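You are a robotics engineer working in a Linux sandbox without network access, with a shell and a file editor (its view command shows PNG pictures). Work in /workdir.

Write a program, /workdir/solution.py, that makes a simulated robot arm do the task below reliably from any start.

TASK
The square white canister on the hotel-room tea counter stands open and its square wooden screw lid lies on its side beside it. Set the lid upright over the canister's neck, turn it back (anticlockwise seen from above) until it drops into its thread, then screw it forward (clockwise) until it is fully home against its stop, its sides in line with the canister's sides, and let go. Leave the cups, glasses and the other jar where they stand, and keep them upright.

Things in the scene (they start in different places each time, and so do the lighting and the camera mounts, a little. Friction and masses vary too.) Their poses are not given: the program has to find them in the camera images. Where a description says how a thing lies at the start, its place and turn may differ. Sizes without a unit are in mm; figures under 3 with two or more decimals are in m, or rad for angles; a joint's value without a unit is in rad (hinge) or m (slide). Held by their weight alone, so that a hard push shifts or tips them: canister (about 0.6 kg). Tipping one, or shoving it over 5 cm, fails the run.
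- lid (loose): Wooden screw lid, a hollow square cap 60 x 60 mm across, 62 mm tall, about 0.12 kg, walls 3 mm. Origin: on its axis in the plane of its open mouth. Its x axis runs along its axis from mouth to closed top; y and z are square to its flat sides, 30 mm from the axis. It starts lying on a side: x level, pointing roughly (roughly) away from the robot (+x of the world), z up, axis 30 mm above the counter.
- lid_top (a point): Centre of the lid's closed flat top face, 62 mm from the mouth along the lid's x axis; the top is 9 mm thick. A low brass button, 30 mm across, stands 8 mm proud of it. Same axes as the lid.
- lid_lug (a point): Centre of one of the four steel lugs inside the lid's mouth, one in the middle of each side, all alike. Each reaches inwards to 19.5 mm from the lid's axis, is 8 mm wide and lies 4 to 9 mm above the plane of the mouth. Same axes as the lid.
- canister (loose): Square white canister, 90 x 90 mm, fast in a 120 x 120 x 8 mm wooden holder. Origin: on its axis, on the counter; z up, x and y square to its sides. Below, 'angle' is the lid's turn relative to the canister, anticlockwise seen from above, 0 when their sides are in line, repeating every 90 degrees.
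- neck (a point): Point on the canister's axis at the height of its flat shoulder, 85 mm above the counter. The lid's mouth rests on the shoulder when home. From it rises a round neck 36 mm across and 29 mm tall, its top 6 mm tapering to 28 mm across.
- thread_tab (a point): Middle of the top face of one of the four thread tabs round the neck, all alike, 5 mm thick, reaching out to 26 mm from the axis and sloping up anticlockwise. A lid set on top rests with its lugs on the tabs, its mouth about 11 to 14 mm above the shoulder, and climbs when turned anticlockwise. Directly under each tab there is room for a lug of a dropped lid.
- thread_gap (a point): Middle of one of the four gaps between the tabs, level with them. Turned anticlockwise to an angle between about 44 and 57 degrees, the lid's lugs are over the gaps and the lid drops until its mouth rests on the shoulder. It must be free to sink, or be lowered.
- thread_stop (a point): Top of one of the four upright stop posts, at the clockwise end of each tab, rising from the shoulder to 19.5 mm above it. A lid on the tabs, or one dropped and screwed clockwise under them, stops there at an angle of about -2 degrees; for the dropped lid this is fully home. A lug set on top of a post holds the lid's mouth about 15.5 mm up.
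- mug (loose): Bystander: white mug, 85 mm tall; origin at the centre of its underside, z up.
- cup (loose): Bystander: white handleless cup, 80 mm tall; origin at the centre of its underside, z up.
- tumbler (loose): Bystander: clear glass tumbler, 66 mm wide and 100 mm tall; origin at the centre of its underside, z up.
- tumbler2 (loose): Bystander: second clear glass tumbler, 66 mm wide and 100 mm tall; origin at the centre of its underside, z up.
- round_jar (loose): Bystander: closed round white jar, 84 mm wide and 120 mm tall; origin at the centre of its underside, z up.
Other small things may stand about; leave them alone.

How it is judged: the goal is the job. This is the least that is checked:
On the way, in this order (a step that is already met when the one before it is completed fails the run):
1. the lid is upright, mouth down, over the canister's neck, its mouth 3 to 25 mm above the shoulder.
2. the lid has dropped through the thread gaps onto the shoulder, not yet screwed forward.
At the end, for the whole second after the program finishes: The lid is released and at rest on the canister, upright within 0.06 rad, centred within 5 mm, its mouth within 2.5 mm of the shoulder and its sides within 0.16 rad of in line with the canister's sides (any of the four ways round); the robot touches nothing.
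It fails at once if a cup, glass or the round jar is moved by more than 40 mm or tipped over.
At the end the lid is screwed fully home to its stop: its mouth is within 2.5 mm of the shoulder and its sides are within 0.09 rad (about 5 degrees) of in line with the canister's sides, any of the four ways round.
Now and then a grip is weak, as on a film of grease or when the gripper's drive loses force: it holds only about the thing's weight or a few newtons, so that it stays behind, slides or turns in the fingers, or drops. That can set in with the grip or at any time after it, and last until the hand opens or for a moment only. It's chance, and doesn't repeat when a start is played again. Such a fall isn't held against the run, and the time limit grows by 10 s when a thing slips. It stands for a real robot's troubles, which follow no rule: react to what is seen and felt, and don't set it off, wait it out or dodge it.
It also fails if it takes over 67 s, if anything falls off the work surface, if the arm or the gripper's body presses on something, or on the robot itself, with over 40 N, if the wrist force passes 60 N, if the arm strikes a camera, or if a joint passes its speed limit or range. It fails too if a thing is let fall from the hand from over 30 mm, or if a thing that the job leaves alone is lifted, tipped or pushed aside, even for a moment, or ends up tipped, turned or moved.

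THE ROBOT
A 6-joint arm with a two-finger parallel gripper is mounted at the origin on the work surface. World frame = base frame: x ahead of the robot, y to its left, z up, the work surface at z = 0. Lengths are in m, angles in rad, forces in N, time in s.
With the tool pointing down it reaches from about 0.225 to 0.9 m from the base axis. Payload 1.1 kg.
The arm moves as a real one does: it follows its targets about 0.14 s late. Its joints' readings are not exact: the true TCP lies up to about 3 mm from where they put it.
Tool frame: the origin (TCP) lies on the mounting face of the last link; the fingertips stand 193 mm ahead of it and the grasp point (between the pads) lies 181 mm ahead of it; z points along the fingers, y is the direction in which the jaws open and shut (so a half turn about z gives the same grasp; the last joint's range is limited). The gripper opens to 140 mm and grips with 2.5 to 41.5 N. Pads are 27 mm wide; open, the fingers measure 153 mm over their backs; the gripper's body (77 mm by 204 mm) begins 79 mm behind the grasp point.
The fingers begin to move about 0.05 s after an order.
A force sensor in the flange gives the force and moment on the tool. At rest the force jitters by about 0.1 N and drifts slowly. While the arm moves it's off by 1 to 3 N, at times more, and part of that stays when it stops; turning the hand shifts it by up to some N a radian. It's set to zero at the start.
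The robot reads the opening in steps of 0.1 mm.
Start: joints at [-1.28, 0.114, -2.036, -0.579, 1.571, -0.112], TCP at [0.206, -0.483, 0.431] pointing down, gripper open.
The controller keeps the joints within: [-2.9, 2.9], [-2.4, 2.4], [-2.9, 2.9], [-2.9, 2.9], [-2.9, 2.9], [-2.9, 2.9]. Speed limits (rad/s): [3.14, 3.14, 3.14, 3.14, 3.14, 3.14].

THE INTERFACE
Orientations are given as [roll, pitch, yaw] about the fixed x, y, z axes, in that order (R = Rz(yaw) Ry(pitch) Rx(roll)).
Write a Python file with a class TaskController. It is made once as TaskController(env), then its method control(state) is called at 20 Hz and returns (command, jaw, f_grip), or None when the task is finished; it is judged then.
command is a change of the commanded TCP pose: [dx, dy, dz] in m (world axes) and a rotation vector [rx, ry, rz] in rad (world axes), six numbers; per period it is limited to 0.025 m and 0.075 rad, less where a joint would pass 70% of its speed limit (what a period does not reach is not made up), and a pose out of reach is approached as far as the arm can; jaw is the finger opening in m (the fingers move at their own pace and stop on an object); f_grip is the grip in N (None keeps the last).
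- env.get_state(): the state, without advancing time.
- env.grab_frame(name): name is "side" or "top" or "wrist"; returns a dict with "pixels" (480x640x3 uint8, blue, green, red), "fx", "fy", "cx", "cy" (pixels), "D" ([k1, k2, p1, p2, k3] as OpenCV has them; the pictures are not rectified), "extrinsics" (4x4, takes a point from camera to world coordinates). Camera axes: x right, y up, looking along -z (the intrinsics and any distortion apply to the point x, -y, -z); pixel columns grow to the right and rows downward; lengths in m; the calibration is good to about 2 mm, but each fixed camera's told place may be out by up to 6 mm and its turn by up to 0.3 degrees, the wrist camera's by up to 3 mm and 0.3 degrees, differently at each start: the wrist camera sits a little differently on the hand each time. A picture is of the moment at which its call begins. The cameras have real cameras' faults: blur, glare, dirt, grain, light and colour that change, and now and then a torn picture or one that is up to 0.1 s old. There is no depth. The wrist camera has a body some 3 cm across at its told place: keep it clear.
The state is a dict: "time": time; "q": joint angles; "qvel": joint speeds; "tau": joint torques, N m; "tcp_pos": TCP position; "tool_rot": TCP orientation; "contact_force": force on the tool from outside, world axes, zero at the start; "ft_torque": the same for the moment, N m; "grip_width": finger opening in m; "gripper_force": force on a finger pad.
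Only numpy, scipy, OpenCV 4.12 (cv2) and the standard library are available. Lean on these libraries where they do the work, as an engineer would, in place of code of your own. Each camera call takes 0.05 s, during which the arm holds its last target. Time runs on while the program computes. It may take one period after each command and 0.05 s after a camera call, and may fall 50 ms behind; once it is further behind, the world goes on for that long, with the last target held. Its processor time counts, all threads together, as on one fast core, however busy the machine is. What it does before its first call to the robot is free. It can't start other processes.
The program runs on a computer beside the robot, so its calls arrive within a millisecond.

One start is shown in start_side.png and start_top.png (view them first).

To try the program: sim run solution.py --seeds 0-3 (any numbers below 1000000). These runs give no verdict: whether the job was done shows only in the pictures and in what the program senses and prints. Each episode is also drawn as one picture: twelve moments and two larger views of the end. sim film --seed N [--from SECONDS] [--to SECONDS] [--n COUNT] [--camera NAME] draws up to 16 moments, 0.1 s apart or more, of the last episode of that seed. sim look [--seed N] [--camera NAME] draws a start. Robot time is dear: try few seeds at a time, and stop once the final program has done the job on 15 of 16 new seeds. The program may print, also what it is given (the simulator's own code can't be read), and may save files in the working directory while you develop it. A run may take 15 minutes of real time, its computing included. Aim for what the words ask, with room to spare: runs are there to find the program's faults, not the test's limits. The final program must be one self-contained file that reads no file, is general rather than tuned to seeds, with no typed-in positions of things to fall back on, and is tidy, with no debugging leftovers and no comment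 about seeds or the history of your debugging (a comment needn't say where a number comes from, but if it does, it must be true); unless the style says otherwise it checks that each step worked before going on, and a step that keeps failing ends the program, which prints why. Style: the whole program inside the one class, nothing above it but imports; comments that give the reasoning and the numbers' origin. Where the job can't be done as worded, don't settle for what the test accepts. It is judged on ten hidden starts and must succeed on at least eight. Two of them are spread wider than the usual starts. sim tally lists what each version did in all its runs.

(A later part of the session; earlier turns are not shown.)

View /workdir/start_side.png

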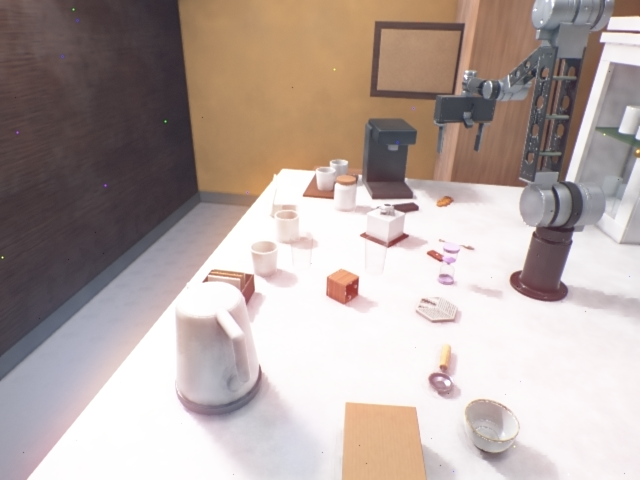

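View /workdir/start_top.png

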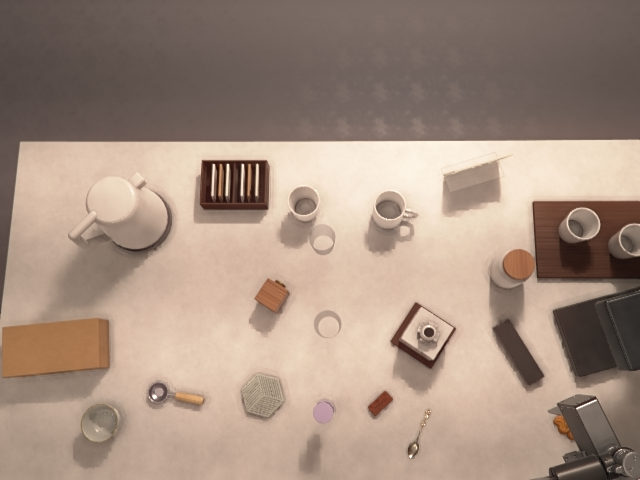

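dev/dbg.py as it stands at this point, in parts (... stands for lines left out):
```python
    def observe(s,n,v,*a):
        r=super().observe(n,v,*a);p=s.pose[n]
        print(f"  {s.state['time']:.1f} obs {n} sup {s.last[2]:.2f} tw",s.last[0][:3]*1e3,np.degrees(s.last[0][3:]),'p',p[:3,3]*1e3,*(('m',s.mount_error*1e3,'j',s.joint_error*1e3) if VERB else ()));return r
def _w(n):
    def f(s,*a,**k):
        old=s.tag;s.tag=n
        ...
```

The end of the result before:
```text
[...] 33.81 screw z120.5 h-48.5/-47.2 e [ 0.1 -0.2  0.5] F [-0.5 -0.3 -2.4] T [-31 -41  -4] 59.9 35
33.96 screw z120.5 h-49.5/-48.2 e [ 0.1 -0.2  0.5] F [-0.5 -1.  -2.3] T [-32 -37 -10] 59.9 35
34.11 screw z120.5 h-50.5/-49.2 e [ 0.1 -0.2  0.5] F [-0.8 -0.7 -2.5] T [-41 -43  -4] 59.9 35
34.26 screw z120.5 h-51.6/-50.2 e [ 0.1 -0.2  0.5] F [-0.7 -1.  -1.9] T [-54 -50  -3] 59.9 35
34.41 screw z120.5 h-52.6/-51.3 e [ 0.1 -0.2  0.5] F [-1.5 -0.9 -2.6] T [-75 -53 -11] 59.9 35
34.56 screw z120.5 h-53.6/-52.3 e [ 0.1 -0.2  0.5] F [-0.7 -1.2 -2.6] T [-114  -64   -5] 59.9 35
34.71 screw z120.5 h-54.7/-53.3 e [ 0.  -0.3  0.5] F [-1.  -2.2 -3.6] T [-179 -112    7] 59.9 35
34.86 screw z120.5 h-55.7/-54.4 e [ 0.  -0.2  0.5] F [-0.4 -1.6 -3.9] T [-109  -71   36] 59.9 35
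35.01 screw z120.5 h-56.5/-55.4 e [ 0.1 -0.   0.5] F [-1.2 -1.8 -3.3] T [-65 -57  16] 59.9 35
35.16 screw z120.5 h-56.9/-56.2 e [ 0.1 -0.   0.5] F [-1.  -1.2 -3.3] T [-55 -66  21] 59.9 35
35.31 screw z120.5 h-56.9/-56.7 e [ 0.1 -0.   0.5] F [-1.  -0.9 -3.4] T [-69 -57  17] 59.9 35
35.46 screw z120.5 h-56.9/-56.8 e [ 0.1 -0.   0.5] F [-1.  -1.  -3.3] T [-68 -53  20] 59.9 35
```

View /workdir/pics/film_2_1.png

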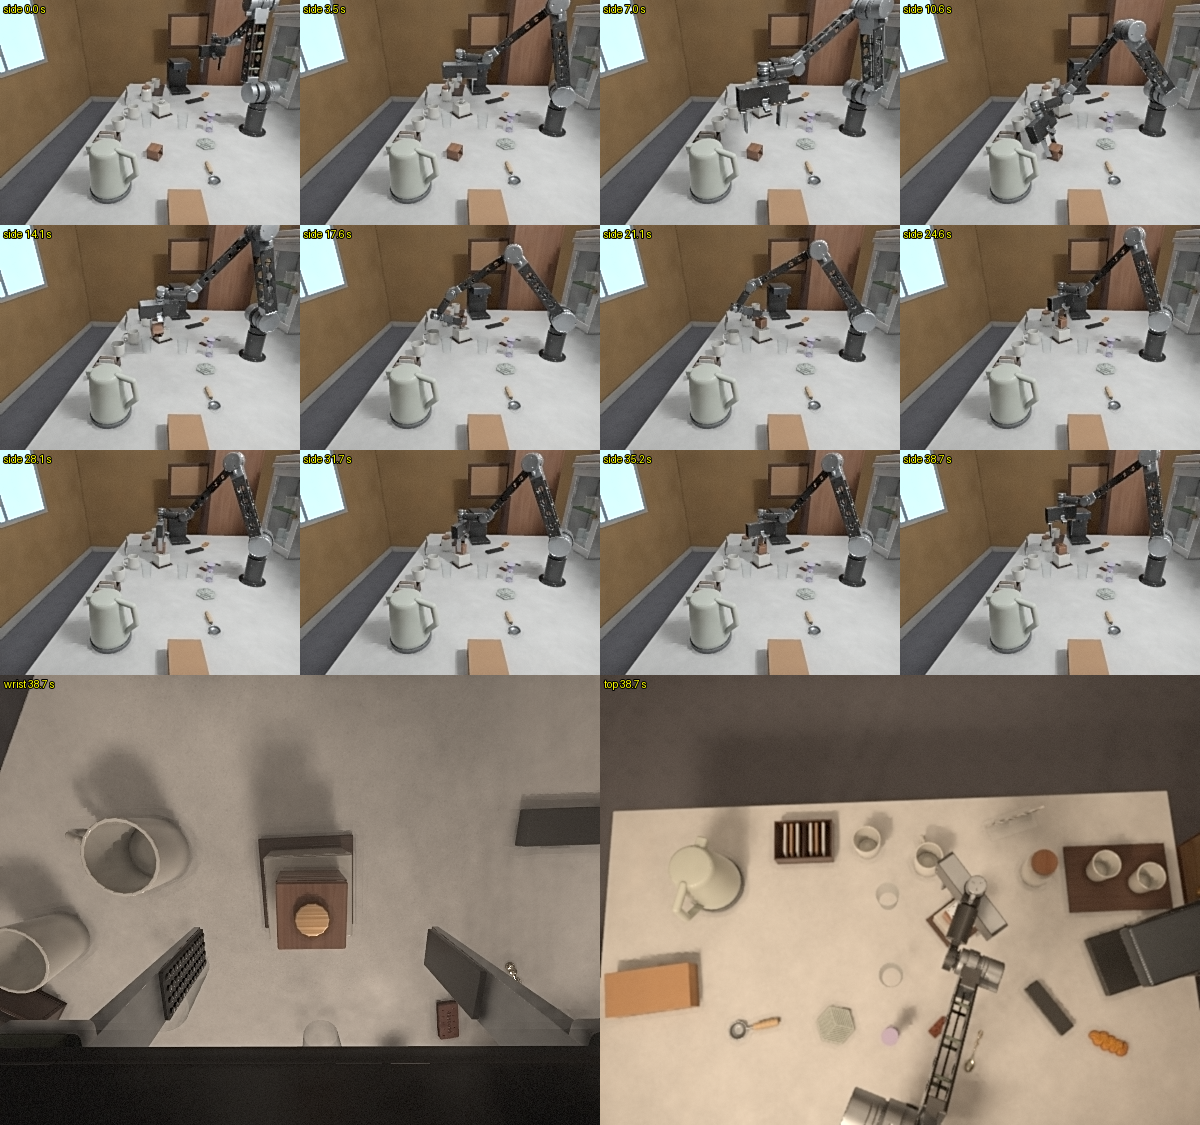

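```bash
cd /workdir; cat > dev/edit1.py <<'E'
s=open('solution.py').read()
a=s.index("    # ------------------------------------------------------------------ the job")
b=s.index("    # ------------------------------------------------------------------ motion")
job='''    # ------------------------------------------------------------------ the job

    def run(self):
        self.overview = self.picture("top")
        yield from self.find_canister()
        yield from self.find_lid(as_at_start=True)
        on_neck = False
        for _ in range(self.TRIES):
            try:
                if not on_neck:
                    yield from self.pick_up()
                    yield from self.set_on_neck()
                    if not (yield from self.lid_on_neck()):
                        raise self.Setback("the lid did not stay on the neck")
                yield from self.screw()
                if (yield from self.lid_on_neck()) and self.is_home():
                    print("The lid is screwed home.")
                    return
                raise self.Setback("the lid is not home")
            except self.Setback as reason:
                print(f"Setback at {self.state['time']:.1f} s: {reason}.")
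            on_neck = yield from self.take_stock()
        raise self.Setback(f"{self.TRIES} tries have failed")

    def take_stock(self):
        """After a setback: frees the hand, finds the lid again, and says whether it is on the neck."""
        if self.held is not None and self.gripping():
            yield from self.put_back()
        yield from self.let_go()
        if np.linalg.norm(self.hand[:2] - self.pose["canister"][:2, 3]) < 0.06:
            if (yield from self.lid_on_neck()):
                return True
        else:
            guess = self.frame(self.pose["lid"][:3, 3])
            yield from self.look_down_at(guess, self.hand[3])
            if self.acquire("lid", guess):
                return False
        # It has tumbled away. From the start pose the arm hides nothing from the top camera.
        yield from self.move(self.parked)
        yield from self.settle()
        self.overview = self.picture("top")
        yield from self.find_lid(as_at_start=False)
        return False

    def find_canister(self):
        """The top camera proposes places, best first, and the wrist camera confirms one."""
        for guess in self.scan(self.overview, self.canister_edges, 0.0)[:3]:
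            yield from self.look_down_at(guess, np.copysign(1.2, guess[1, 3]))
            if self.acquire("canister", guess):
                break
        else:
            raise self.Setback("the canister is not to be seen")
        # A second look, from nearly the posture in which the lid will be set down, so that the
        # arm's errors are known there. From 0.1 m back the gripper's body does not hide the holder.
        heading = self.setting_heading(np.radians(70))
        for distance in (0.10, 0.13):
            place = self.pose["canister"][:2, 3] - distance * self.direction(heading)[:2]
            yield from self.move([*place, self.TRAVEL_HEIGHT, heading, np.radians(55)])
            yield from self.settle()
            if self.observe("canister", self.picture("wrist")):
                return
        raise self.Setback("the canister is not to be seen from the side")

    def find_lid(self, as_at_start):
        """As for the canister. Whichever face the lid rests on, its outline is nearly a cube's."""
        face = self.grid(0.02, 0.01) + [0, 0, self.HALF_WIDTH]
        guesses = [pose for pose in self.scan(self.overview, self.lid_edges, self.HALF_WIDTH)
                   if np.percentile(self.redness(self.overview, self.to_world(pose, face)), 30) > 0.06
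                   and np.linalg.norm((pose - self.pose["canister"])[:2, 3]) > 0.07]
        for guess in guesses[:3]:
            # Keeping the heading makes this view differ from the next, which exposes the mount's error.
            yield from self.look_down_at(guess, self.hand[3])
            if self.acquire("lid", guess, as_at_start):
                return
        raise self.Setback("the lid is not to be seen on the counter")

    def grasp_pose(self):
        """The hand pose for taking the lid off the counter."""
        lid = self.pose["lid"]
        axis, outward = lid[:3, 2], self.bearing(lid[:, 3])
        balance = lid[:3, 3] + self.BALANCE * axis
        if axis[2] > 0.5:
            return np.r_[balance, self.nearest(self.bearing(lid[:, 0]), outward, self.QUARTER), 0]
        heading = self.nearest(self.bearing(axis), outward, 2 * np.pi)
        # The usual grip keeps the gripper's body above the 100 mm glasses, which hardly show in the
        # pictures. Near the canister's neck or the jar's wooden top it must be higher and steeper.
        footprint = self.grid(1, 0.125, [0.05 * axis, 0.125 * self.direction(heading + self.QUARTER)])
        footprint += np.r_[(balance + 0.04 * axis)[:2], self.JAR_HEIGHT]
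        footprint = footprint[~self.covers(self.overview, lid, 1.6 * self.LID, footprint)]
        crowded = (np.sum(self.redness(self.overview, footprint) > 0.2) > 3
                   or np.linalg.norm((lid - self.pose["canister"])[:2, 3]) < 0.16)
        height, lean = (0.047, -15) if crowded else (0.036, -20)
        return np.r_[balance[:2], height, heading, np.radians(lean)]

    def pick_up(self):
        # A fallen lid may point at the robot, beyond the last joint's range. It is then taken with
        # the hand the other way round and put back turned by 60 degrees.
        awkward = not self.reachable(self.grasp_pose())
        self.jaw = self.AJAR
        seen = False
        for above in (0.12, 0.0):
            hand = self.grasp_pose() + [0, 0, above, 0, 0]
            side = np.sign(hand[3] - self.bearing(hand))
            if awkward:
                hand[3:] = hand[3] - side * np.pi, 0
            yield from self.move(hand, pace=1.0 if above else 0.6)
            yield from self.settle()
            seen |= self.observe("lid", self.picture("wrist"))
            if not seen:
                raise self.Setback("the lid is not where it was seen")
        self.taken_from = self.hand - [0, 0, 0, awkward * side * np.radians(60), 0]
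        yield from self.grip()
        self.grain = self.grain_profile(self.picture("wrist"))
        # A trial lift, low enough for a fall to be harmless.
        yield from self.move(self.hand + [0, 0, 0.015, 0, 0])
        yield from self.wait(0.3)
        self.check_hold()
        if awkward:
            raise self.Setback("the lid must first be turned away from the robot")
        yield from self.rise()

    def put_back(self):
        """Lays a lid that is badly held where it was taken from, as flat as its outline tells."""
        view, lid = self.picture("wrist"), self.tool() @ self.held
        x, y, z = self.tool()[:3, :3].T
        # The outline repeats every 90 degrees; gravity swings the lid mostly the one way.
        swings = [self.nudged(lid, np.r_[0, 0, 0, -a * y]) for a in np.radians(range(-20, 70, 5))]
        seen = (self.search(view, self.lid_edges, swings, self.grid(0.024, 0.0015, [x, z])) + [lid])[0]
        droop = -Rotation.from_matrix(seen[:3, :3] @ lid[:3, :3].T).as_rotvec() @ y
        self.held = np.linalg.inv(self.tool()) @ seen
        hand = self.taken_from.copy()
        hand[4] = np.clip(hand[4] + droop, np.radians(-20), np.radians(15))
        yield from self.move([*hand[:2], self.hand[2], *hand[3:]], pace=0.8)
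        if self.gripping():
            lid = self.tool_frame(hand) @ self.held
            hand[2] += 0.01 - (lid[2, 3] - np.abs(lid[2, :3]) @ self.LID[1])
            yield from self.move(hand, pace=0.6)
            yield from self.settle()
            # With the grasp point 22 mm up, the fingertips are still clear of the counter.
            yield from self.lower(min(0.025, hand[2] - 0.022))

    def setting_heading(self, lean):
        """A heading for the hand that puts the lugs on the tabs and suits the arm.

        Leaning away from the base would swing the long wrist link down among the glasses. So a
        leaning hand comes in sideways, from the middle of the counter where nothing is tall.
        """
        canister = self.pose["canister"]
        outward = self.bearing(canister[:, 3])
        wish = outward + np.copysign(np.radians(100), outward) * (lean > 0.3)
        # The tabs carry the lugs from -2 to 44 degrees: use 21 +- 9.
        middle = self.nearest(self.bearing(canister[:, 0]) + np.radians(21), wish, self.QUARTER)
        options = [np.clip(wish, m - np.radians(9), m + np.radians(9))
                   for m in middle + self.QUARTER * np.array([-1, 0, 1])]
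        for heading in sorted(options, key=lambda option: abs(option - wish)):
            if all(self.reachable([*canister[:2, 3], z, heading, lean]) for z in (0.13, self.TRAVEL_HEIGHT)):
                return heading
        raise self.Setback("the canister is out of reach")

    def set_on_neck(self):
        lean = np.arctan2(self.held[0, 2], -self.held[2, 2])
        # 'home' is the hand pose that would hold the lid upright with its mouth on the shoulder.
        home = np.array([0, 0, 0, self.setting_heading(lean), lean])
        home[:3] = (self.pose["canister"][:3, 3] + [0, 0, self.SHOULDER + self.HALF_HEIGHT]
                    - (self.tool_frame(home) @ self.held)[:3, 3])
        yield from self.move(home + [0, 0, 0.06, 0, 0])
        yield from self.settle()
        self.check_hold()
        # The lugs, 4 mm inside the mouth, are then 6 mm above the top of the neck.
        yield from self.move_exactly(home + [0, 0, 0.031, 0, 0])
        self.check_hold()
        # Should it catch on the taper or with a wall on a tab (16 mm up or more), spiral out to 4 mm.
        spiral = [np.r_[0.004 * s * self.direction(6 * np.pi * s), 0, 0] for s in np.linspace(0, 1, 80)]
        if not (yield from self.sink_below(0.0155, 0.024, spiral)):
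            yield from self.rise()
            raise self.Setback("the lid does not go over the neck")
        yield from self.let_go()

    def lid_on_neck(self):
        """Looks from above whether the lid sits on the neck, and measures the two afresh."""
        canister = self.pose["canister"]
        heading = self.nearest(self.hand[3], self.bearing(canister[:, 3]), self.QUARTER)
        yield from self.move([*canister[:2, 3], self.LOOKING_HEIGHT, heading, 0])
        yield from self.settle()
        view = self.picture("wrist")
        poses = [canister @ self.frame((0, 0, self.SHOULDER + mouth + self.HALF_HEIGHT), (0, 0, yaw))
                 for mouth in (0.0, 0.0125) for yaw in np.radians(range(0, 90, 3))]
        # The canister first, as it may have been nudged; wherever the lid may be is left out.
        self.observe_nudged_canister(view, poses[-1], np.array([[-0.04, -0.04, -0.04], [0.04, 0.04, 0.035]]))
        shift = self.frame((self.pose["canister"] - canister)[:3, 3])
        found = self.search(view, self.lid_edges, [shift @ p for p in poses], self.grid(0.002, 0.001))
        self.loosen("lid", found[0], [0.002, 0.002, 0.003, 0.02, 0.02, 0.05])
        return (self.observe("lid", view)
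                and np.linalg.norm((self.pose["lid"] - self.pose["canister"])[:2, 3]) < 0.008)

    def screw(self):
        lid = self.pose["lid"]
        heading = self.nearest(self.bearing(lid[:, 0]), self.hand[3], self.QUARTER)
        # The neck's axis is within the 1 mm of play of the lid's: both measurements count alike.
        axis = (lid + self.pose["canister"])[:2, 3] / 2
        self.jaw = self.AJAR
        yield from self.move_exactly([*axis, lid[2, 3] + self.BALANCE, heading, 0])
        yield from self.grip()
        dropped = self.mouth_height() < self.DROPPED or (yield from self.turn_back())
        if dropped:
            yield from self.turn_home()
        yield from self.let_go()
        if not dropped:
            raise self.Setback("the lid did not drop into its thread")

    def turn_back(self):
        """Turns the lid anticlockwise to the gaps and lets it down; says whether it went down."""
        turn = self.GAP_ANGLE - self.thread_angle()
        # The tabs climb 3 mm in 46 degrees. Riding 1 mm high keeps the lugs from dragging the canister.
        yield self.command(self.hand + [0, 0, 0.001, 0, 0])
        yield from self.turn_by(turn, climb=0.003 * max(turn, 0) / np.radians(46))
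        if abs(self.GAP_ANGLE - self.thread_angle()) > np.radians(2):
            yield from self.turn_by(self.GAP_ANGLE - self.thread_angle())
        rocking = [[0, 0, 0, np.radians(8) * np.sin(s), 0] for s in np.linspace(0, 2 * np.pi, 60)]
        return (yield from self.sink_below(self.DROPPED, self.mouth_height() + 0.006, rocking))

    def turn_home(self):
        """Screws clockwise up to the stop.

        The canister starts to twist on the counter at about 0.03 N m, too little to feel reliably.
        So the hand turns 2 degrees past the stop, which nudges the canister by no more than that,
        and the camera confirms the angle between the two.
        """
        for _ in range(3):
            yield from self.turn_by(self.STOP_ANGLE - np.radians(2) - self.thread_angle())
            if self.thread_angle() < self.STOP_ANGLE + np.radians(1.5):
                return

    def turn_by(self, turn, climb=0.0):
        yield from self.move(self.hand + [0, 0, climb, turn, 0], pace=0.4)
        yield from self.wait(0.4)
        self.observe_nudged_canister(self.picture("wrist"), self.lid_now(), 1.1 * self.LID)

    def is_home(self):
        """Down, and at the stop within 3 degrees (the lid's play on the neck is worth 2.5)."""
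        return self.mouth_height() < self.DROPPED and abs(self.thread_angle() - self.STOP_ANGLE) < np.radians(3)

    def lid_now(self):
        return self.pose["lid"] if self.held is None else self.tool() @ self.held

    def mouth_height(self):
        return self.lid_now()[2, 3] - self.HALF_HEIGHT - self.SHOULDER

    def thread_angle(self):
        """The lid's turn on the canister, between -20 and 70 degrees."""
        turn = self.bearing(self.lid_now()[:, 0]) - self.bearing(self.pose["canister"][:, 0])
        return self.nearest(turn, np.radians(25), self.QUARTER)

    # ------------------------------------------------------------------ gripping and touching

    def gripping(self):
        return abs(self.state["grip_width"] - 2 * self.HALF_WIDTH) < 0.004

    def grip(self):
        self.jaw = 0.0
        yield from self.wait(0.4)
        if not self.gripping():
            raise self.Setback("the fingers did not close on the lid's flat sides")
        # The jaws centre the lid and square it to themselves; the rest of its pose is as seen.
        held = np.linalg.inv(self.tool()) @ self.pose["lid"]
        side = held[:3, np.abs(held[1, :3]).argmax()]
        self.held = self.nudged(held, np.r_[0, -held[1, 3], 0, np.cross(side, [0, np.sign(side[1]), 0])])

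    def grain_profile(self, view):
        """The light and dark lines met going down the picture over the held lid: grain and edges."""
        corners = np.array(list(itertools.product(*self.LID.T)))
        pixels = self.project(view, self.to_world(self.tool() @ self.held, corners))
        columns = pixels[:, 0].mean() + np.arange(-35, 36)
        rows = pixels[:, 1].mean() + np.arange(-80, 81)
        band = self.sample(view["colour"], np.dstack(np.meshgrid(columns, rows)))
        lines = np.diff(cv2.GaussianBlur(np.log(band.mean(axis=(1, 2)) + 0.03), (0, 0), 1.0).ravel())
        # Capping at 1% a row lets faint grain count as much as edges that change with the light.
        return np.tanh(lines / 0.01)

    def check_hold(self):
        """The lid must still be in the fingers, its grain within 3 rows (about 1.3 mm) of where it was."""
        if not self.gripping():
            raise self.Setback("the lid has slipped out of the fingers")
        now = self.grain_profile(self.picture("wrist"))
        match = cv2.matchTemplate(now, self.grain[10:-10], cv2.TM_CCOEFF_NORMED).ravel()
        if abs(match.argmax() - 10) > 3 or match.max() < 0.3:
            raise self.Setback("the lid has moved in the fingers")

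    def let_go(self):
        self.held, self.jaw = None, self.AJAR
        yield from self.wait(0.3)
        yield from self.rise()
        self.jaw = self.OPEN

    def lower(self, depth):
        """Goes down by at most depth, until the lid just rests; returns the unloaded force reading."""
        unloaded, floor = self.state["contact_force"][2], self.hand[2] - depth
        while self.hand[2] > floor:
            # At 12 mm/s the force reading wanders by about 1 N, so 3 N is a touch.
            yield self.command(self.hand - [0, 0, 0.0006, 0, 0])
            push = self.state["contact_force"][2] - unloaded
            if push > 3:
                touch = self.grasp_point()[2] + push / self.STIFFNESS
                yield self.command(np.r_[self.hand[:2], touch, self.hand[3:]])
                break
        yield from self.wait(0.45)
        return unloaded

    def sink_below(self, height, depth, wiggle):
        """Lowers the lid; while its mouth is held above the height, wiggles it under a 3 N push."""
        unloaded = yield from self.lower(depth)
        if self.mouth_height() < height:
            return True
        steps = list(np.diff(wiggle, axis=0))
        while steps and self.gripping():
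            push = self.state["contact_force"][2] - unloaded
            if self.mouth_height() + max(push, 0) / self.STIFFNESS < height:
                yield from self.lower(0.006, unloaded)
                return True
            descent = np.clip(0.00012 * (3 - push), -0.0004, 0.0004)
            # The wiggle pauses whenever the lid is free to sink.
            yield self.command(self.hand + (steps.pop(0) if push > 1 else 0) - [0, 0, descent, 0, 0])
        return False

'''
job=job.replace('''    def lower(self, depth):
        """Goes down by at most depth, until the lid just rests; returns the unloaded force reading."""
        unloaded, floor = self.state["contact_force"][2], self.hand[2] - depth
''','''    def lower(self, depth, unloaded):
        """Goes down by at most depth, until the lid just rests; unloaded is the force read in the air."""
        floor = self.hand[2] - depth
''').replace("        return unloaded\n","").replace("        unloaded = yield from self.lower(depth)\n",'''        unloaded = self.state["contact_force"][2]
        yield from self.lower(depth, unloaded)
''').replace("hand[2] - 0.022))",'hand[2] - 0.022), self.state["contact_force"][2])')
s=s[:a]+job+s[b:]
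def rep(x,y):
    global s
    assert s.count(x)==1,x
    s=s.replace(x,y)
def cut(x,y,new=''):
    global s
    a=s.index(x);b=s.index(y,a);s=s[:a]+new+s[b:]
cut("    def lid_in_hand","    # ------")
cut("    def scan_for_lid","    # ------")
cut("    def acquire","    def observe(",'''    def acquire(self, name, guess, as_at_start=False):
        """Looks for a thing on the counter within 24 mm of a guess; says whether it is there."""
        view = self.picture("wrist")
        place = (*guess[:2, 3], self.HALF_WIDTH if name == "lid" else 0.0)
        turned = [self.frame(place, (0, 0, yaw)) for yaw in np.radians(range(0, 90, 5))]
        pose = self.search(view, self.edges[name], turned, self.grid(0.024, 0.002))[0]
        if name == "lid":
            twist, _, support = self.fit(view, self.lid_edges, pose, self.ON_COUNTER)
            if support < self.SUPPORT:
                return False
            pose = self.which_way_up(view, self.nudged(pose, twist), as_at_start)
        self.loosen(name, pose, [0.01, 0.01, 0, 0, 0, 0.1])
        return self.observe(name, view)

    def which_way_up(self, view, cube, as_at_start):
        """The lid's pose, given the upright cube that fits its outline from above."""
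        quarters = [cube @ self.frame((0, 0, 0), (0, 0, k * self.QUARTER)) for k in range(4)]
        lying = [pose @ self.frame((0, 0, 0), (0, self.QUARTER, 0)) for pose in quarters]
        # On its side, the brass button shows beyond one of the four edges.
        strip = np.array([[0, y, z] for y in np.linspace(-0.01, 0.01, 5) for z in (0.037, 0.038)])
        brass = np.array([np.median(self.redness(view, self.to_world(pose, strip))) for pose in lying])
        if as_at_start:
            brass[[pose[0, 2] < 0 for pose in lying]] = -np.inf    # it points away from the robot
        if as_at_start or brass.max() - np.median(brass) > 0.1:
            pose = lying[brass.argmax()]
            pose[2, 3] = self.HALF_WIDTH
            return pose
        # Otherwise it stands on an end. Mouth up, grey steel lugs show where there would be wood.
        spots = np.array([[0.023, 0, 0.027], [0.023, 0.015, 0.027]])
        lugs, wood = np.median([self.redness(view, self.to_world(pose, spots)) for pose in quarters], axis=0)
        if lugs < 0.5 * wood:
            raise self.Setback("the lid stands mouth up, and turning it over would sweep the glasses")
        cube[2, 3] = self.HALF_HEIGHT
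        return cube

    def observe_nudged_canister(self, view, lid, hidden):
        """Measures the canister again after contact, leaving out a box round the lid that hides it."""
        view = dict(view, blinds=view["blinds"] + [(lid, hidden)])
        old = self.pose["canister"]
        turned = [old @ self.frame((0, 0, 0), (0, 0, yaw)) for yaw in np.radians(range(-20, 21, 2))]
        start = self.search(view, self.canister_edges, turned, self.grid(0.009, 0.0015))
        self.loosen("canister", old, [0.003, 0.003, 0, 0, 0, 0.1])
        self.observe("canister", view, start[:1])

''')
rep("def observe(self, name, view):","def observe(self, name, view, start=()):")
rep("start = self.search(view, self.edges[name], [pose]","start = start or self.search(view, self.edges[name], [pose]")
rep("support < 0.6","support < self.SUPPORT")
rep('"""Fitted upright poses, as (support, pose), of what looks like a thing within the arm\'s reach."""','"""Upright poses of what looks like a thing in front of the arm and within its reach, best first."""')
rep("        return [(support, self.nudged(pose, twist)) for pose, (twist, _, support) in zip(places, fits)]\n","        ranking = np.argsort([-support for _, _, support in fits])\n        return [self.nudged(places[i], fits[i][0]) for i in ranking]\n")
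rep("self.TRAVEL_HEIGHT + 0.02","self.LOOKING_HEIGHT")
rep("    GRIP = 35.0\n","""    GRIP = 35.0                     # firm: the lid must not pivot when it is pressed onto the neck
    SUPPORT = 0.55                  # share of an outline that must be found for a thing to count as seen
    DROPPED = 0.005                 # mouth height that parts 'on the shoulder' (0) from 'on the tabs' (11 mm)
    TRIES = 4
""")
rep("    OPEN, AJAR","    LOOKING_HEIGHT = 0.22           # one pixel of the wrist camera is then about 1 mm\n    OPEN, AJAR")
rep("    SHOULDER = 0.085\n","    BALANCE = 0.012                 # the lid's centre of mass above its middle, from its wall sizes\n    SHOULDER, JAR_HEIGHT = 0.085, 0.120\n")
rep("    GRASP_REACH = 0.181\n","    GRASP_REACH = 0.181\n    STIFFNESS = 4500.0              # N/m of give that the joints do not read, measured by pressing down\n")
rep("        self.jaw = self.OPEN\n        self.overview","        self.parked = self.hand\n        self.jaw = self.OPEN\n        self.overview")
rep("        self.job = self.run()","        self.grain = None       # how the lid looked when it was gripped\n        self.taken_from = None  # the hand pose for laying it back on the counter\n        self.job = self.run()")
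rep("    def tool_frame(","""    @staticmethod
    def direction(angle):
        return np.array([np.cos(angle), np.sin(angle), 0.0])

    def tool_frame(""")
open('solution.py','w').write(s)
E
python3 dev/edit1.py; rm dev/part_*
python3 - <<'E'
s=open('/workdir/dev/dbg.py').read()
s=s.replace("def _w(n):","""    def grain_profile(s,v):
        r=super().grain_profile(v)
        if s.grain is not None:
            m=cv2.matchTemplate(r,s.grain[10:-10],cv2.TM_CCOEFF_NORMED).ravel();print(f"  grain {m.argmax()-10} {m.max():.2f} gf {s.state['gripper_force']:.0f}")
        return r
def _w(n):""")
open('/workdir/dev/dbg.py','w').write(s)
E
cat > dev/reach.py <<'E'
from lib import *
rng=np.random.default_rng(0);bad=0;lows=[]
for it in range(400):
    sd=rng.choice([-1,1]);C=np.array([rng.uniform(.36,.66),sd*rng.uniform(.05,.36)]);Lp=np.array([rng.uniform(.35,.67),-sd*rng.uniform(.05,.35)]);ly=rng.uniform(-.9,.9)
    if len(sys.argv)>1: ly=c.bearing(Lp)+rng.uniform(-2.7,2.7)
    c.pose={'canister':c.frame([*C,0],[0,0,rng.uniform(0,1.57)])};le=rng.choice([70,75])
    try: h=c.setting_heading(np.radians(70));h2=c.setting_heading(np.radians(le))
    except Exception as e: print(C,e);continue
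    def look(p,hd):
        o=c.bearing(p);hd=np.clip(hd,o-1.57,o+1.57);return [*(p-.075*c.direction(hd)[:2]),.22,hd,0]
    a=np.radians(le-90);G=Lp+.012*c.direction(ly)[:2]
    W=[[.206,-.483,.25,-1.168,0],look(C,sd*1.2),[*(C-.1*c.direction(h)[:2]),.2,h,.96],look(Lp,h),[*G,.156,ly,a],[*G,.036,ly,a],[*G,.2,ly,a],[*C,.188,h2,a+1.57],[*C,.135,h2,a+1.57],[*C,.2,h2,a+1.57],[*C,.22,c.nearest(h2,c.bearing(C),1.57),0],[.206,-.483,.25,-1.168,0]]
    W=np.array(W);low=9
    for k in range(len(W)-1):
        Q=np.array([c.inverse(W[k]+u*(W[k+1]-W[k])) for u in np.linspace(0,1,10)])
        if not np.all(abs(Q)<c.JOINT_RANGE-.02): print('bad',k,C,Lp,round(ly,2),round(np.degrees(h)),abs(Q).max(0));bad+=1;break
        low=min(low,*[c.forward(q)[1][3][0][2] for q in Q])
    lows.append((low,abs(np.degrees(h2)),abs(np.degrees(h2-c.bearing(C)))))
print(bad,np.percentile(lows,[0,2,10,50,90,100],axis=0))
E
python3 dev/reach.py; bash dev/go.sh 2-5
```

```text
[0.48 0.31] the canister is out of reach
[0.42 0.21] the canister is out of reach
[0.48 0.14] the canister is out of reach
[0.42 0.14] the canister is out of reach
[ 0.44 -0.1 ] the canister is out of reach
[0.63 0.1 ] the canister is out of reach
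[0.36 0.17] the canister is out of reach
[0.44 0.2 ] the canister is out of reach
[0.56 0.1 ] the canister is out of reach
[0.4  0.17] the canister is out of reach
[0.45 0.19] the canister is out of reach
[0.41 0.17] the canister is out of reach
[0.44 0.07] the canister is out of reach
[0.55 0.21] the canister is out of reach
[0.4  0.09] the canister is out of reach
bad 9 [0.36 0.06] [ 0.52 -0.11] -0.5 69 [0.63 0.36 2.95 2.21 2.76 2.4 ]
[0.39 0.16] the canister is out of reach
[0.41 0.08] the canister is out of reach
[0.43 0.16] the canister is out of reach
[0.4  0.19] the canister is out of reach
[0.58 0.16] the canister is out of reach
1 [[  0.04   4.21  20.5 ]
 [  0.07  63.88  46.98]
 [  0.15  80.05  62.26]
 [  0.28 115.22  96.51]
 [  0.29 137.52 112.09]
 [  0.3  162.36 131.59]]
seed 2: ran (21.84 s, 0.69 s of it while the program computed)
  peaks (forces smoothed over 0.04 s; joint_speed as a share of its limit): {'wrist_N': 7.57, 'joint_speed': 0.41}
  printed:
    LOG 2
      3.7 obs canister sup 0.93 tw [1.72 0.15 1.13] [-0.33 -0.42 -0.05] p [383.91 238.63   0.  ] m [-0.04  0.04  0.17  3.91  2.04  0.01] j [-0.03  0.9  -0.91  0.84  1.77  0.01]
      5.4 obs canister sup 0.76 tw [ 0.54  0.67 -2.93] [-0.12 -0.23  0.15] p [384.69 241.32   0.  ] m [ 2.74  0.57 -0.31  2.94  2.59  1.09] j [-0.08  0.9  -1.37  2.33  3.25  0.59]
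    5.4 find_canister -> None 
      7.8 obs lid sup 1.00 tw [ 0.37 -0.52  0.07] [-0.    0.01  0.1 ] p [ 541.82 -273.54   30.  ] m [ 2.77  0.54 -0.28  2.92  2.61  1.09] j [-0.07  0.97 -1.35  2.28  3.29  0.59]
    7.8 find_lid -> None 
      10.5 obs lid sup 0.96 tw [-1.3  -0.79 -0.62] [ 0.01 -0.04 -0.05] p [ 540.82 -273.58   30.  ] m [ 2.48 -0.22 -0.29  2.84  2.2   1.43] j [-0.06  0.14 -1.52  2.76  3.09  0.65]
      11.9 obs lid sup 0.73 tw [-0.45  0.6   0.83] [-0.09 -0.04 -0.07] p [ 541.02 -273.29   30.  ] m [ 2.98 -0.39  0.09  2.66  1.16  1.65] j [-0.06  0.77 -0.77  3.3   3.65  0.75]
      grain 0 1.00 gf 35
    14.0 pick_up -> None 
      grain -2 0.53 gf 35
      grain -2 0.54 gf 35
    Traceback (most recent call last):
      File "/workdir/dev/run.py", line 820, in control
        try: r=super().control(st)
               ~~~~~~~~~~~~~~~^^^^
      File "/workdir/dev/run.py", line 86, in control
        return next(self.job, None)
      File "/workdir/dev/run.py", line 102, in run
        yield from self.set_on_neck()
      File "/workdir/dev/run.py", line 845, in f
        r=yield from getattr(_B,n)(s,*a,**k)
          ^^^^^^^^^^^^^^^^^^^^^^^^^^^^^^^^^^
      File "/workdir/dev/run.py", line 264, in set_on_neck
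        if not (yield from self.sink_below(0.0155, 0.024, spiral)):
                ^^^^^^^^^^^^^^^^^^^^^^^^^^^^^^^^^^^^^^^^^^^^^^^^^
      File "/workdir/dev/run.py", line 401, in sink_below
        yield from self.lower(depth, unloaded)
      File "/workdir/dev/run.py", line 849, in f
        x=f"mouth {s.mouth_height(l)*1e3:.1f} angle {np.degrees(s.thread_angle(l)):.1f} tilt {np.degrees(np.arccos(min(1,l[2,2]))):.1f} off {(l-s.pose['canister'])[:2,3]*1e3}"
                   ~~~~~~~~~~~~~~^^^
    TypeError: TaskController.mouth_height() takes 1 positional argument but 2 were given
seed 3: ran (20.64 s, 0.74 s of it while the program computed)
  peaks (forces smoothed over 0.04 s; joint_speed as a share of its limit): {'wrist_N': 5.04, 'joint_speed': 0.55}
  printed:
    LOG 4
      2.5 obs canister sup 0.99 tw [-0.72 -0.16  3.26] [-0.1  -0.16  2.1 ] p [ 443.23 -222.02    0.  ] m [ 0.03 -0.05  1.8   0.04 -0.07  0.03] j [-0.01  1.28 -1.27  0.55  0.13  0.01]
      5.0 obs canister sup 0.98 tw [ 0.77 -0.32 -1.64] [-0.01 -0.09  0.27] p [ 443.28 -222.74    0.  ] m [ 1.08 -0.53  1.46 -0.63  0.22 -0.23] j [ 0.    0.39 -1.82  1.61 -0.08 -0.14]
    5.0 find_canister -> None 
      7.4 obs lid sup 0.97 tw [ 0.19 -0.03  0.06] [-0.    0.    0.03] p [598.72  76.72  30.  ] m [ 1.1  -0.52  1.5  -0.61  0.16 -0.22] j [ 0.01  0.43 -1.81  1.58 -0.08 -0.14]
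    7.4 find_lid -> None 
      9.4 obs lid sup 0.78 tw [-0.38  0.62  0.02] [-0.07  0.05 -0.08] p [598.11  77.07  30.  ] m [ 0.93 -0.    1.75 -0.31  0.31  0.04] j [ 0.   -0.03 -1.86  1.78  0.38  0.04]
      10.8 obs lid sup 0.82 tw [-0.75  0.44  0.58] [-0.11 -0.05  0.03] p [597.78  77.09  30.  ] m [ 1.3   0.44  2.    0.46 -0.63  0.3 ] j [ 0.01  0.33 -1.34  2.5   0.63  0.2 ]
      grain 0 0.98 gf 35
    12.9 pick_up -> None 
      grain 0 0.52 gf 35
      grain -1 0.56 gf 35
    Traceback (most recent call last):
      File "/workdir/dev/run.py", line 820, in control
        try: r=super().control(st)
               ~~~~~~~~~~~~~~~^^^^
      File "/workdir/dev/run.py", line 86, in control
        return next(self.job, None)
      File "/workdir/dev/run.py", line 102, in run
        yield from self.set_on_neck()
      File "/workdir/dev/run.py", line 845, in f
        r=yield from getattr(_B,n)(s,*a,**k)
          ^^^^^^^^^^^^^^^^^^^^^^^^^^^^^^^^^^
      File "/workdir/dev/run.py", line 264, in set_on_neck
        if not (yield from self.sink_below(0.0155, 0.024, spiral)):
                ^^^^^^^^^^^^^^^^^^^^^^^^^^^^^^^^^^^^^^^^^^^^^^^^^
      File "/workdir/dev/run.py", line 401, in sink_below
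        yield from self.lower(depth, unloaded)
      File "/workdir/dev/run.py", line 849, in f
        x=f"mouth {s.mouth_height(l)*1e3:.1f} angle {np.degrees(s.thread_angle(l)):.1f} tilt {np.degrees(np.arccos(min(1,l[2,2]))):.1f} off {(l-s.pose['canister'])[:2,3]*1e3}"
                   ~~~~~~~~~~~~~~^^^
    TypeError: TaskController.mouth_height() takes 1 positional argument but 2 were given
seed 4: ran (23.47 s, 0.77 s of it while the program computed)
  peaks (forces smoothed over 0.04 s; joint_speed as a share of its limit): {'wrist_N': 5.6, 'joint_speed': 0.51}
  printed:
    LOG 3
      3.6 obs canister sup 0.96 tw [ 0.15  0.15 -0.19] [-0.09 -0.54 -0.77] p [450.06 144.3    0.  ] m [ 0.02  0.08 -1.36  4.11 -0.8  -0.01] j [-0.02  1.   -0.9   1.48  0.54  0.01]
      5.3 obs canister sup 0.97 tw [ 0.3   0.02 -2.28] [-0.22 -0.2   0.32] p [450.94 146.21   0.  ] m [ 1.9   0.91 -1.86  2.23  0.53  0.9 ] j [-0.06  0.66 -1.73  3.52  1.69  0.53]
    5.3 find_canister -> None 
      7.5 obs lid sup 1.00 tw [ 0.38 -0.1  -0.01] [ 0.    0.01 -0.02] p [ 569.82 -215.51   30.  ] m [ 1.89  0.89 -1.85  2.17  0.53  0.94] j [-0.06  0.65 -1.72  3.5   1.71  0.54]
    7.5 find_lid -> None 
      9.6 obs lid sup 0.77 tw [ 0.43 -2.12 -1.38] [ 0.05  0.01 -0.15] p [ 569.5 -217.    30. ] m [ 0.86  0.56 -1.73  2.21 -0.61  2.26] j [-0.   -0.57 -1.27  3.61  1.79  1.08]
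      11.0 obs lid sup 0.66 tw [-0.34 -0.19  0.21] [-0.04 -0.05 -0.16] p [ 569.3  -216.93   30.  ] m [ 1.    0.37 -1.68  1.95 -1.1   2.27] j [ 0.   -0.38 -1.16  3.94  1.81  1.07]
      grain 0 1.00 gf 35
    13.2 pick_up -> None 
      grain 5 0.23 gf 35
    Setback at 16.2 s: the lid has moved in the fingers.
    Traceback (most recent call last):
      File "/workdir/dev/run.py", line 820, in control
        try: r=super().control(st)
               ~~~~~~~~~~~~~~~^^^^
      File "/workdir/dev/run.py", line 86, in control
        return next(self.job, None)
      File "/workdir/dev/run.py", line 112, in run
        on_neck = yield from self.take_stock()
                  ^^^^^^^^^^^^^^^^^^^^^^^^^^^^
      File "/workdir/dev/run.py", line 118, in take_stock
        yield from self.put_back()
      File "/workdir/dev/run.py", line 845, in f
        r=yield from getattr(_B,n)(s,*a,**k)
          ^^^^^^^^^^^^^^^^^^^^^^^^^^^^^^^^^^
      File "/workdir/dev/run.py", line 230, in put_back
        yield from self.lower(min(0.025, hand[2] - 0.022), self.state["contact_force"][2])
      File "/workdir/dev/run.py", line 849, in f
        x=f"mouth {s.mouth_height(l)*1e3:.1f} angle {np.degrees(s.thread_angle(l)):.1f} tilt {np.degrees(np.arccos(min(1,l[2,2]))):.1f} off {(l-s.pose['canister'])[:2,3]*1e3}"
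                   ~~~~~~~~~~~~~~^^^
    TypeError: TaskController.mouth_height() takes 1 positional argument but 2 were given
seed 5: ran (22.39 s, 0.69 s of it while the program computed)
  peaks (forces smoothed over 0.04 s; joint_speed as a share of its limit): {'wrist_N': 1.34, 'joint_speed': 0.41}
  printed:
    LOG 1
      2.6 obs canister sup 0.98 tw [-1.69 -0.17  3.86] [-0.52  0.14  1.53] p [ 548.81 -254.28    0.  ] m [ 0.08 -0.01  2.11  4.05 -2.7   0.03] j [-0.06  1.44 -1.13  0.27  2.25  0.01]
      4.4 obs canister sup 0.99 tw [-0.46 -1.5  -0.94] [-0.13 -0.27  0.15] p [ 547.23 -254.69    0.  ] m [ 0.49  0.31  1.05  2.21 -4.62 -0.83] j [-0.06  1.42 -1.14  1.14  0.94 -0.33]
    4.4 find_canister -> None 
      6.8 obs lid sup 0.66 tw [-1.06 -0.08  0.53] [-0.    0.   -0.11] p [794.53 310.49  30.  ] m [ 0.77  0.32  1.19  2.53 -4.68 -0.67] j [-0.06  1.9  -1.08  0.93  0.91 -0.25]
    6.8 find_lid -> None 
      8.1 obs lid sup 0.33 tw [-1.47 -4.18 -3.65] [-0.15 -0.09  0.07] p [794.53 310.49  30.  ] m [ 0.77  0.32  1.19  2.53 -4.68 -0.67] j [-0.06  1.9  -1.08  0.93  0.91 -0.25]
    Setback at 8.1 s: the lid is not where it was seen.
      10.0 obs lid sup 0.67 tw [-0.24 -0.06  0.9 ] [-0.01  0.01 -0.12] p [796.09 309.99  31.  ] m [ 1.23  0.36  1.43  3.1  -4.77 -0.42] j [-0.02  2.69 -0.98  0.58  0.85 -0.13]
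      12.1 obs lid sup 0.46 tw [ 3.1  -1.01 -0.54] [-0.11 -0.02 -0.04] p [796.09 309.99  31.  ] m [ 1.23  0.36  1.43  3.1  -4.77 -0.42] j [-0.02  2.69 -0.98  0.58  0.85 -0.13]
    Setback at 12.1 s: the lid is not where it was seen.
      14.2 obs lid sup 0.63 tw [-0.63 -5.88  0.59] [-0.02 -0.02  0.37] p [796.52 305.81  31.  ] m [ 1.55  0.35  1.51  3.64 -4.79 -0.25] j [ 0.16  3.24 -0.97  0.43  0.79 -0.05]
      15.4 obs lid sup 0.28 tw [ 2.54  2.29 -1.76] [-0.08  0.14  0.01] p [796.52 305.81  31.  ] m [ 1.55  0.35  1.51  3.64 -4.79 -0.25] j [ 0.16  3.24 -0.97  0.43  0.79 -0.05]
    Setback at 15.4 s: the lid is not where it was seen.
      17.5 obs lid sup 0.65 tw [-0.29 -0.01  0.83] [-0.02 -0.03 -0.13] p [797.54 311.37  31.  ] m [ 1.98  0.44  1.68  4.33 -4.84 -0.03] j [ 0.19  3.92 -1.    0.27  0.63  0.07]
      18.9 obs lid sup 0.39 tw [ 1.98 -1.64 -1.46] [ 0.04  0.18 -0.08] p [797.54 311.37  31.  ] m [ 1.98  0.44  1.68  4.33 -4.84 -0.03] j [ 0.19  3.92 -1.    0.27  0.63  0.07]
    Setback at 18.9 s: the lid is not where it was seen.
      21.1 obs lid sup 0.64 tw [-0.65 -5.88  0.5 ] [-0.02 -0.02 -0.04] p [797.04 306.22  31.  ] m [ 2.24  0.43  1.75  4.78 -4.86  0.12] j [ 0.36  4.38 -1.    0.14  0.58  0.13]
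    Giving up: 4 tries have failed.
seed 2 drawn, picture: /workdir/pics/film_6_2.png
seed 3 drawn, picture: /workdir/pics/film_6_3.png
seed 4 drawn, picture: /workdir/pics/film_6_4.png
seed 5 drawn, picture: /workdir/pics/film_6_5.png
4 run
```

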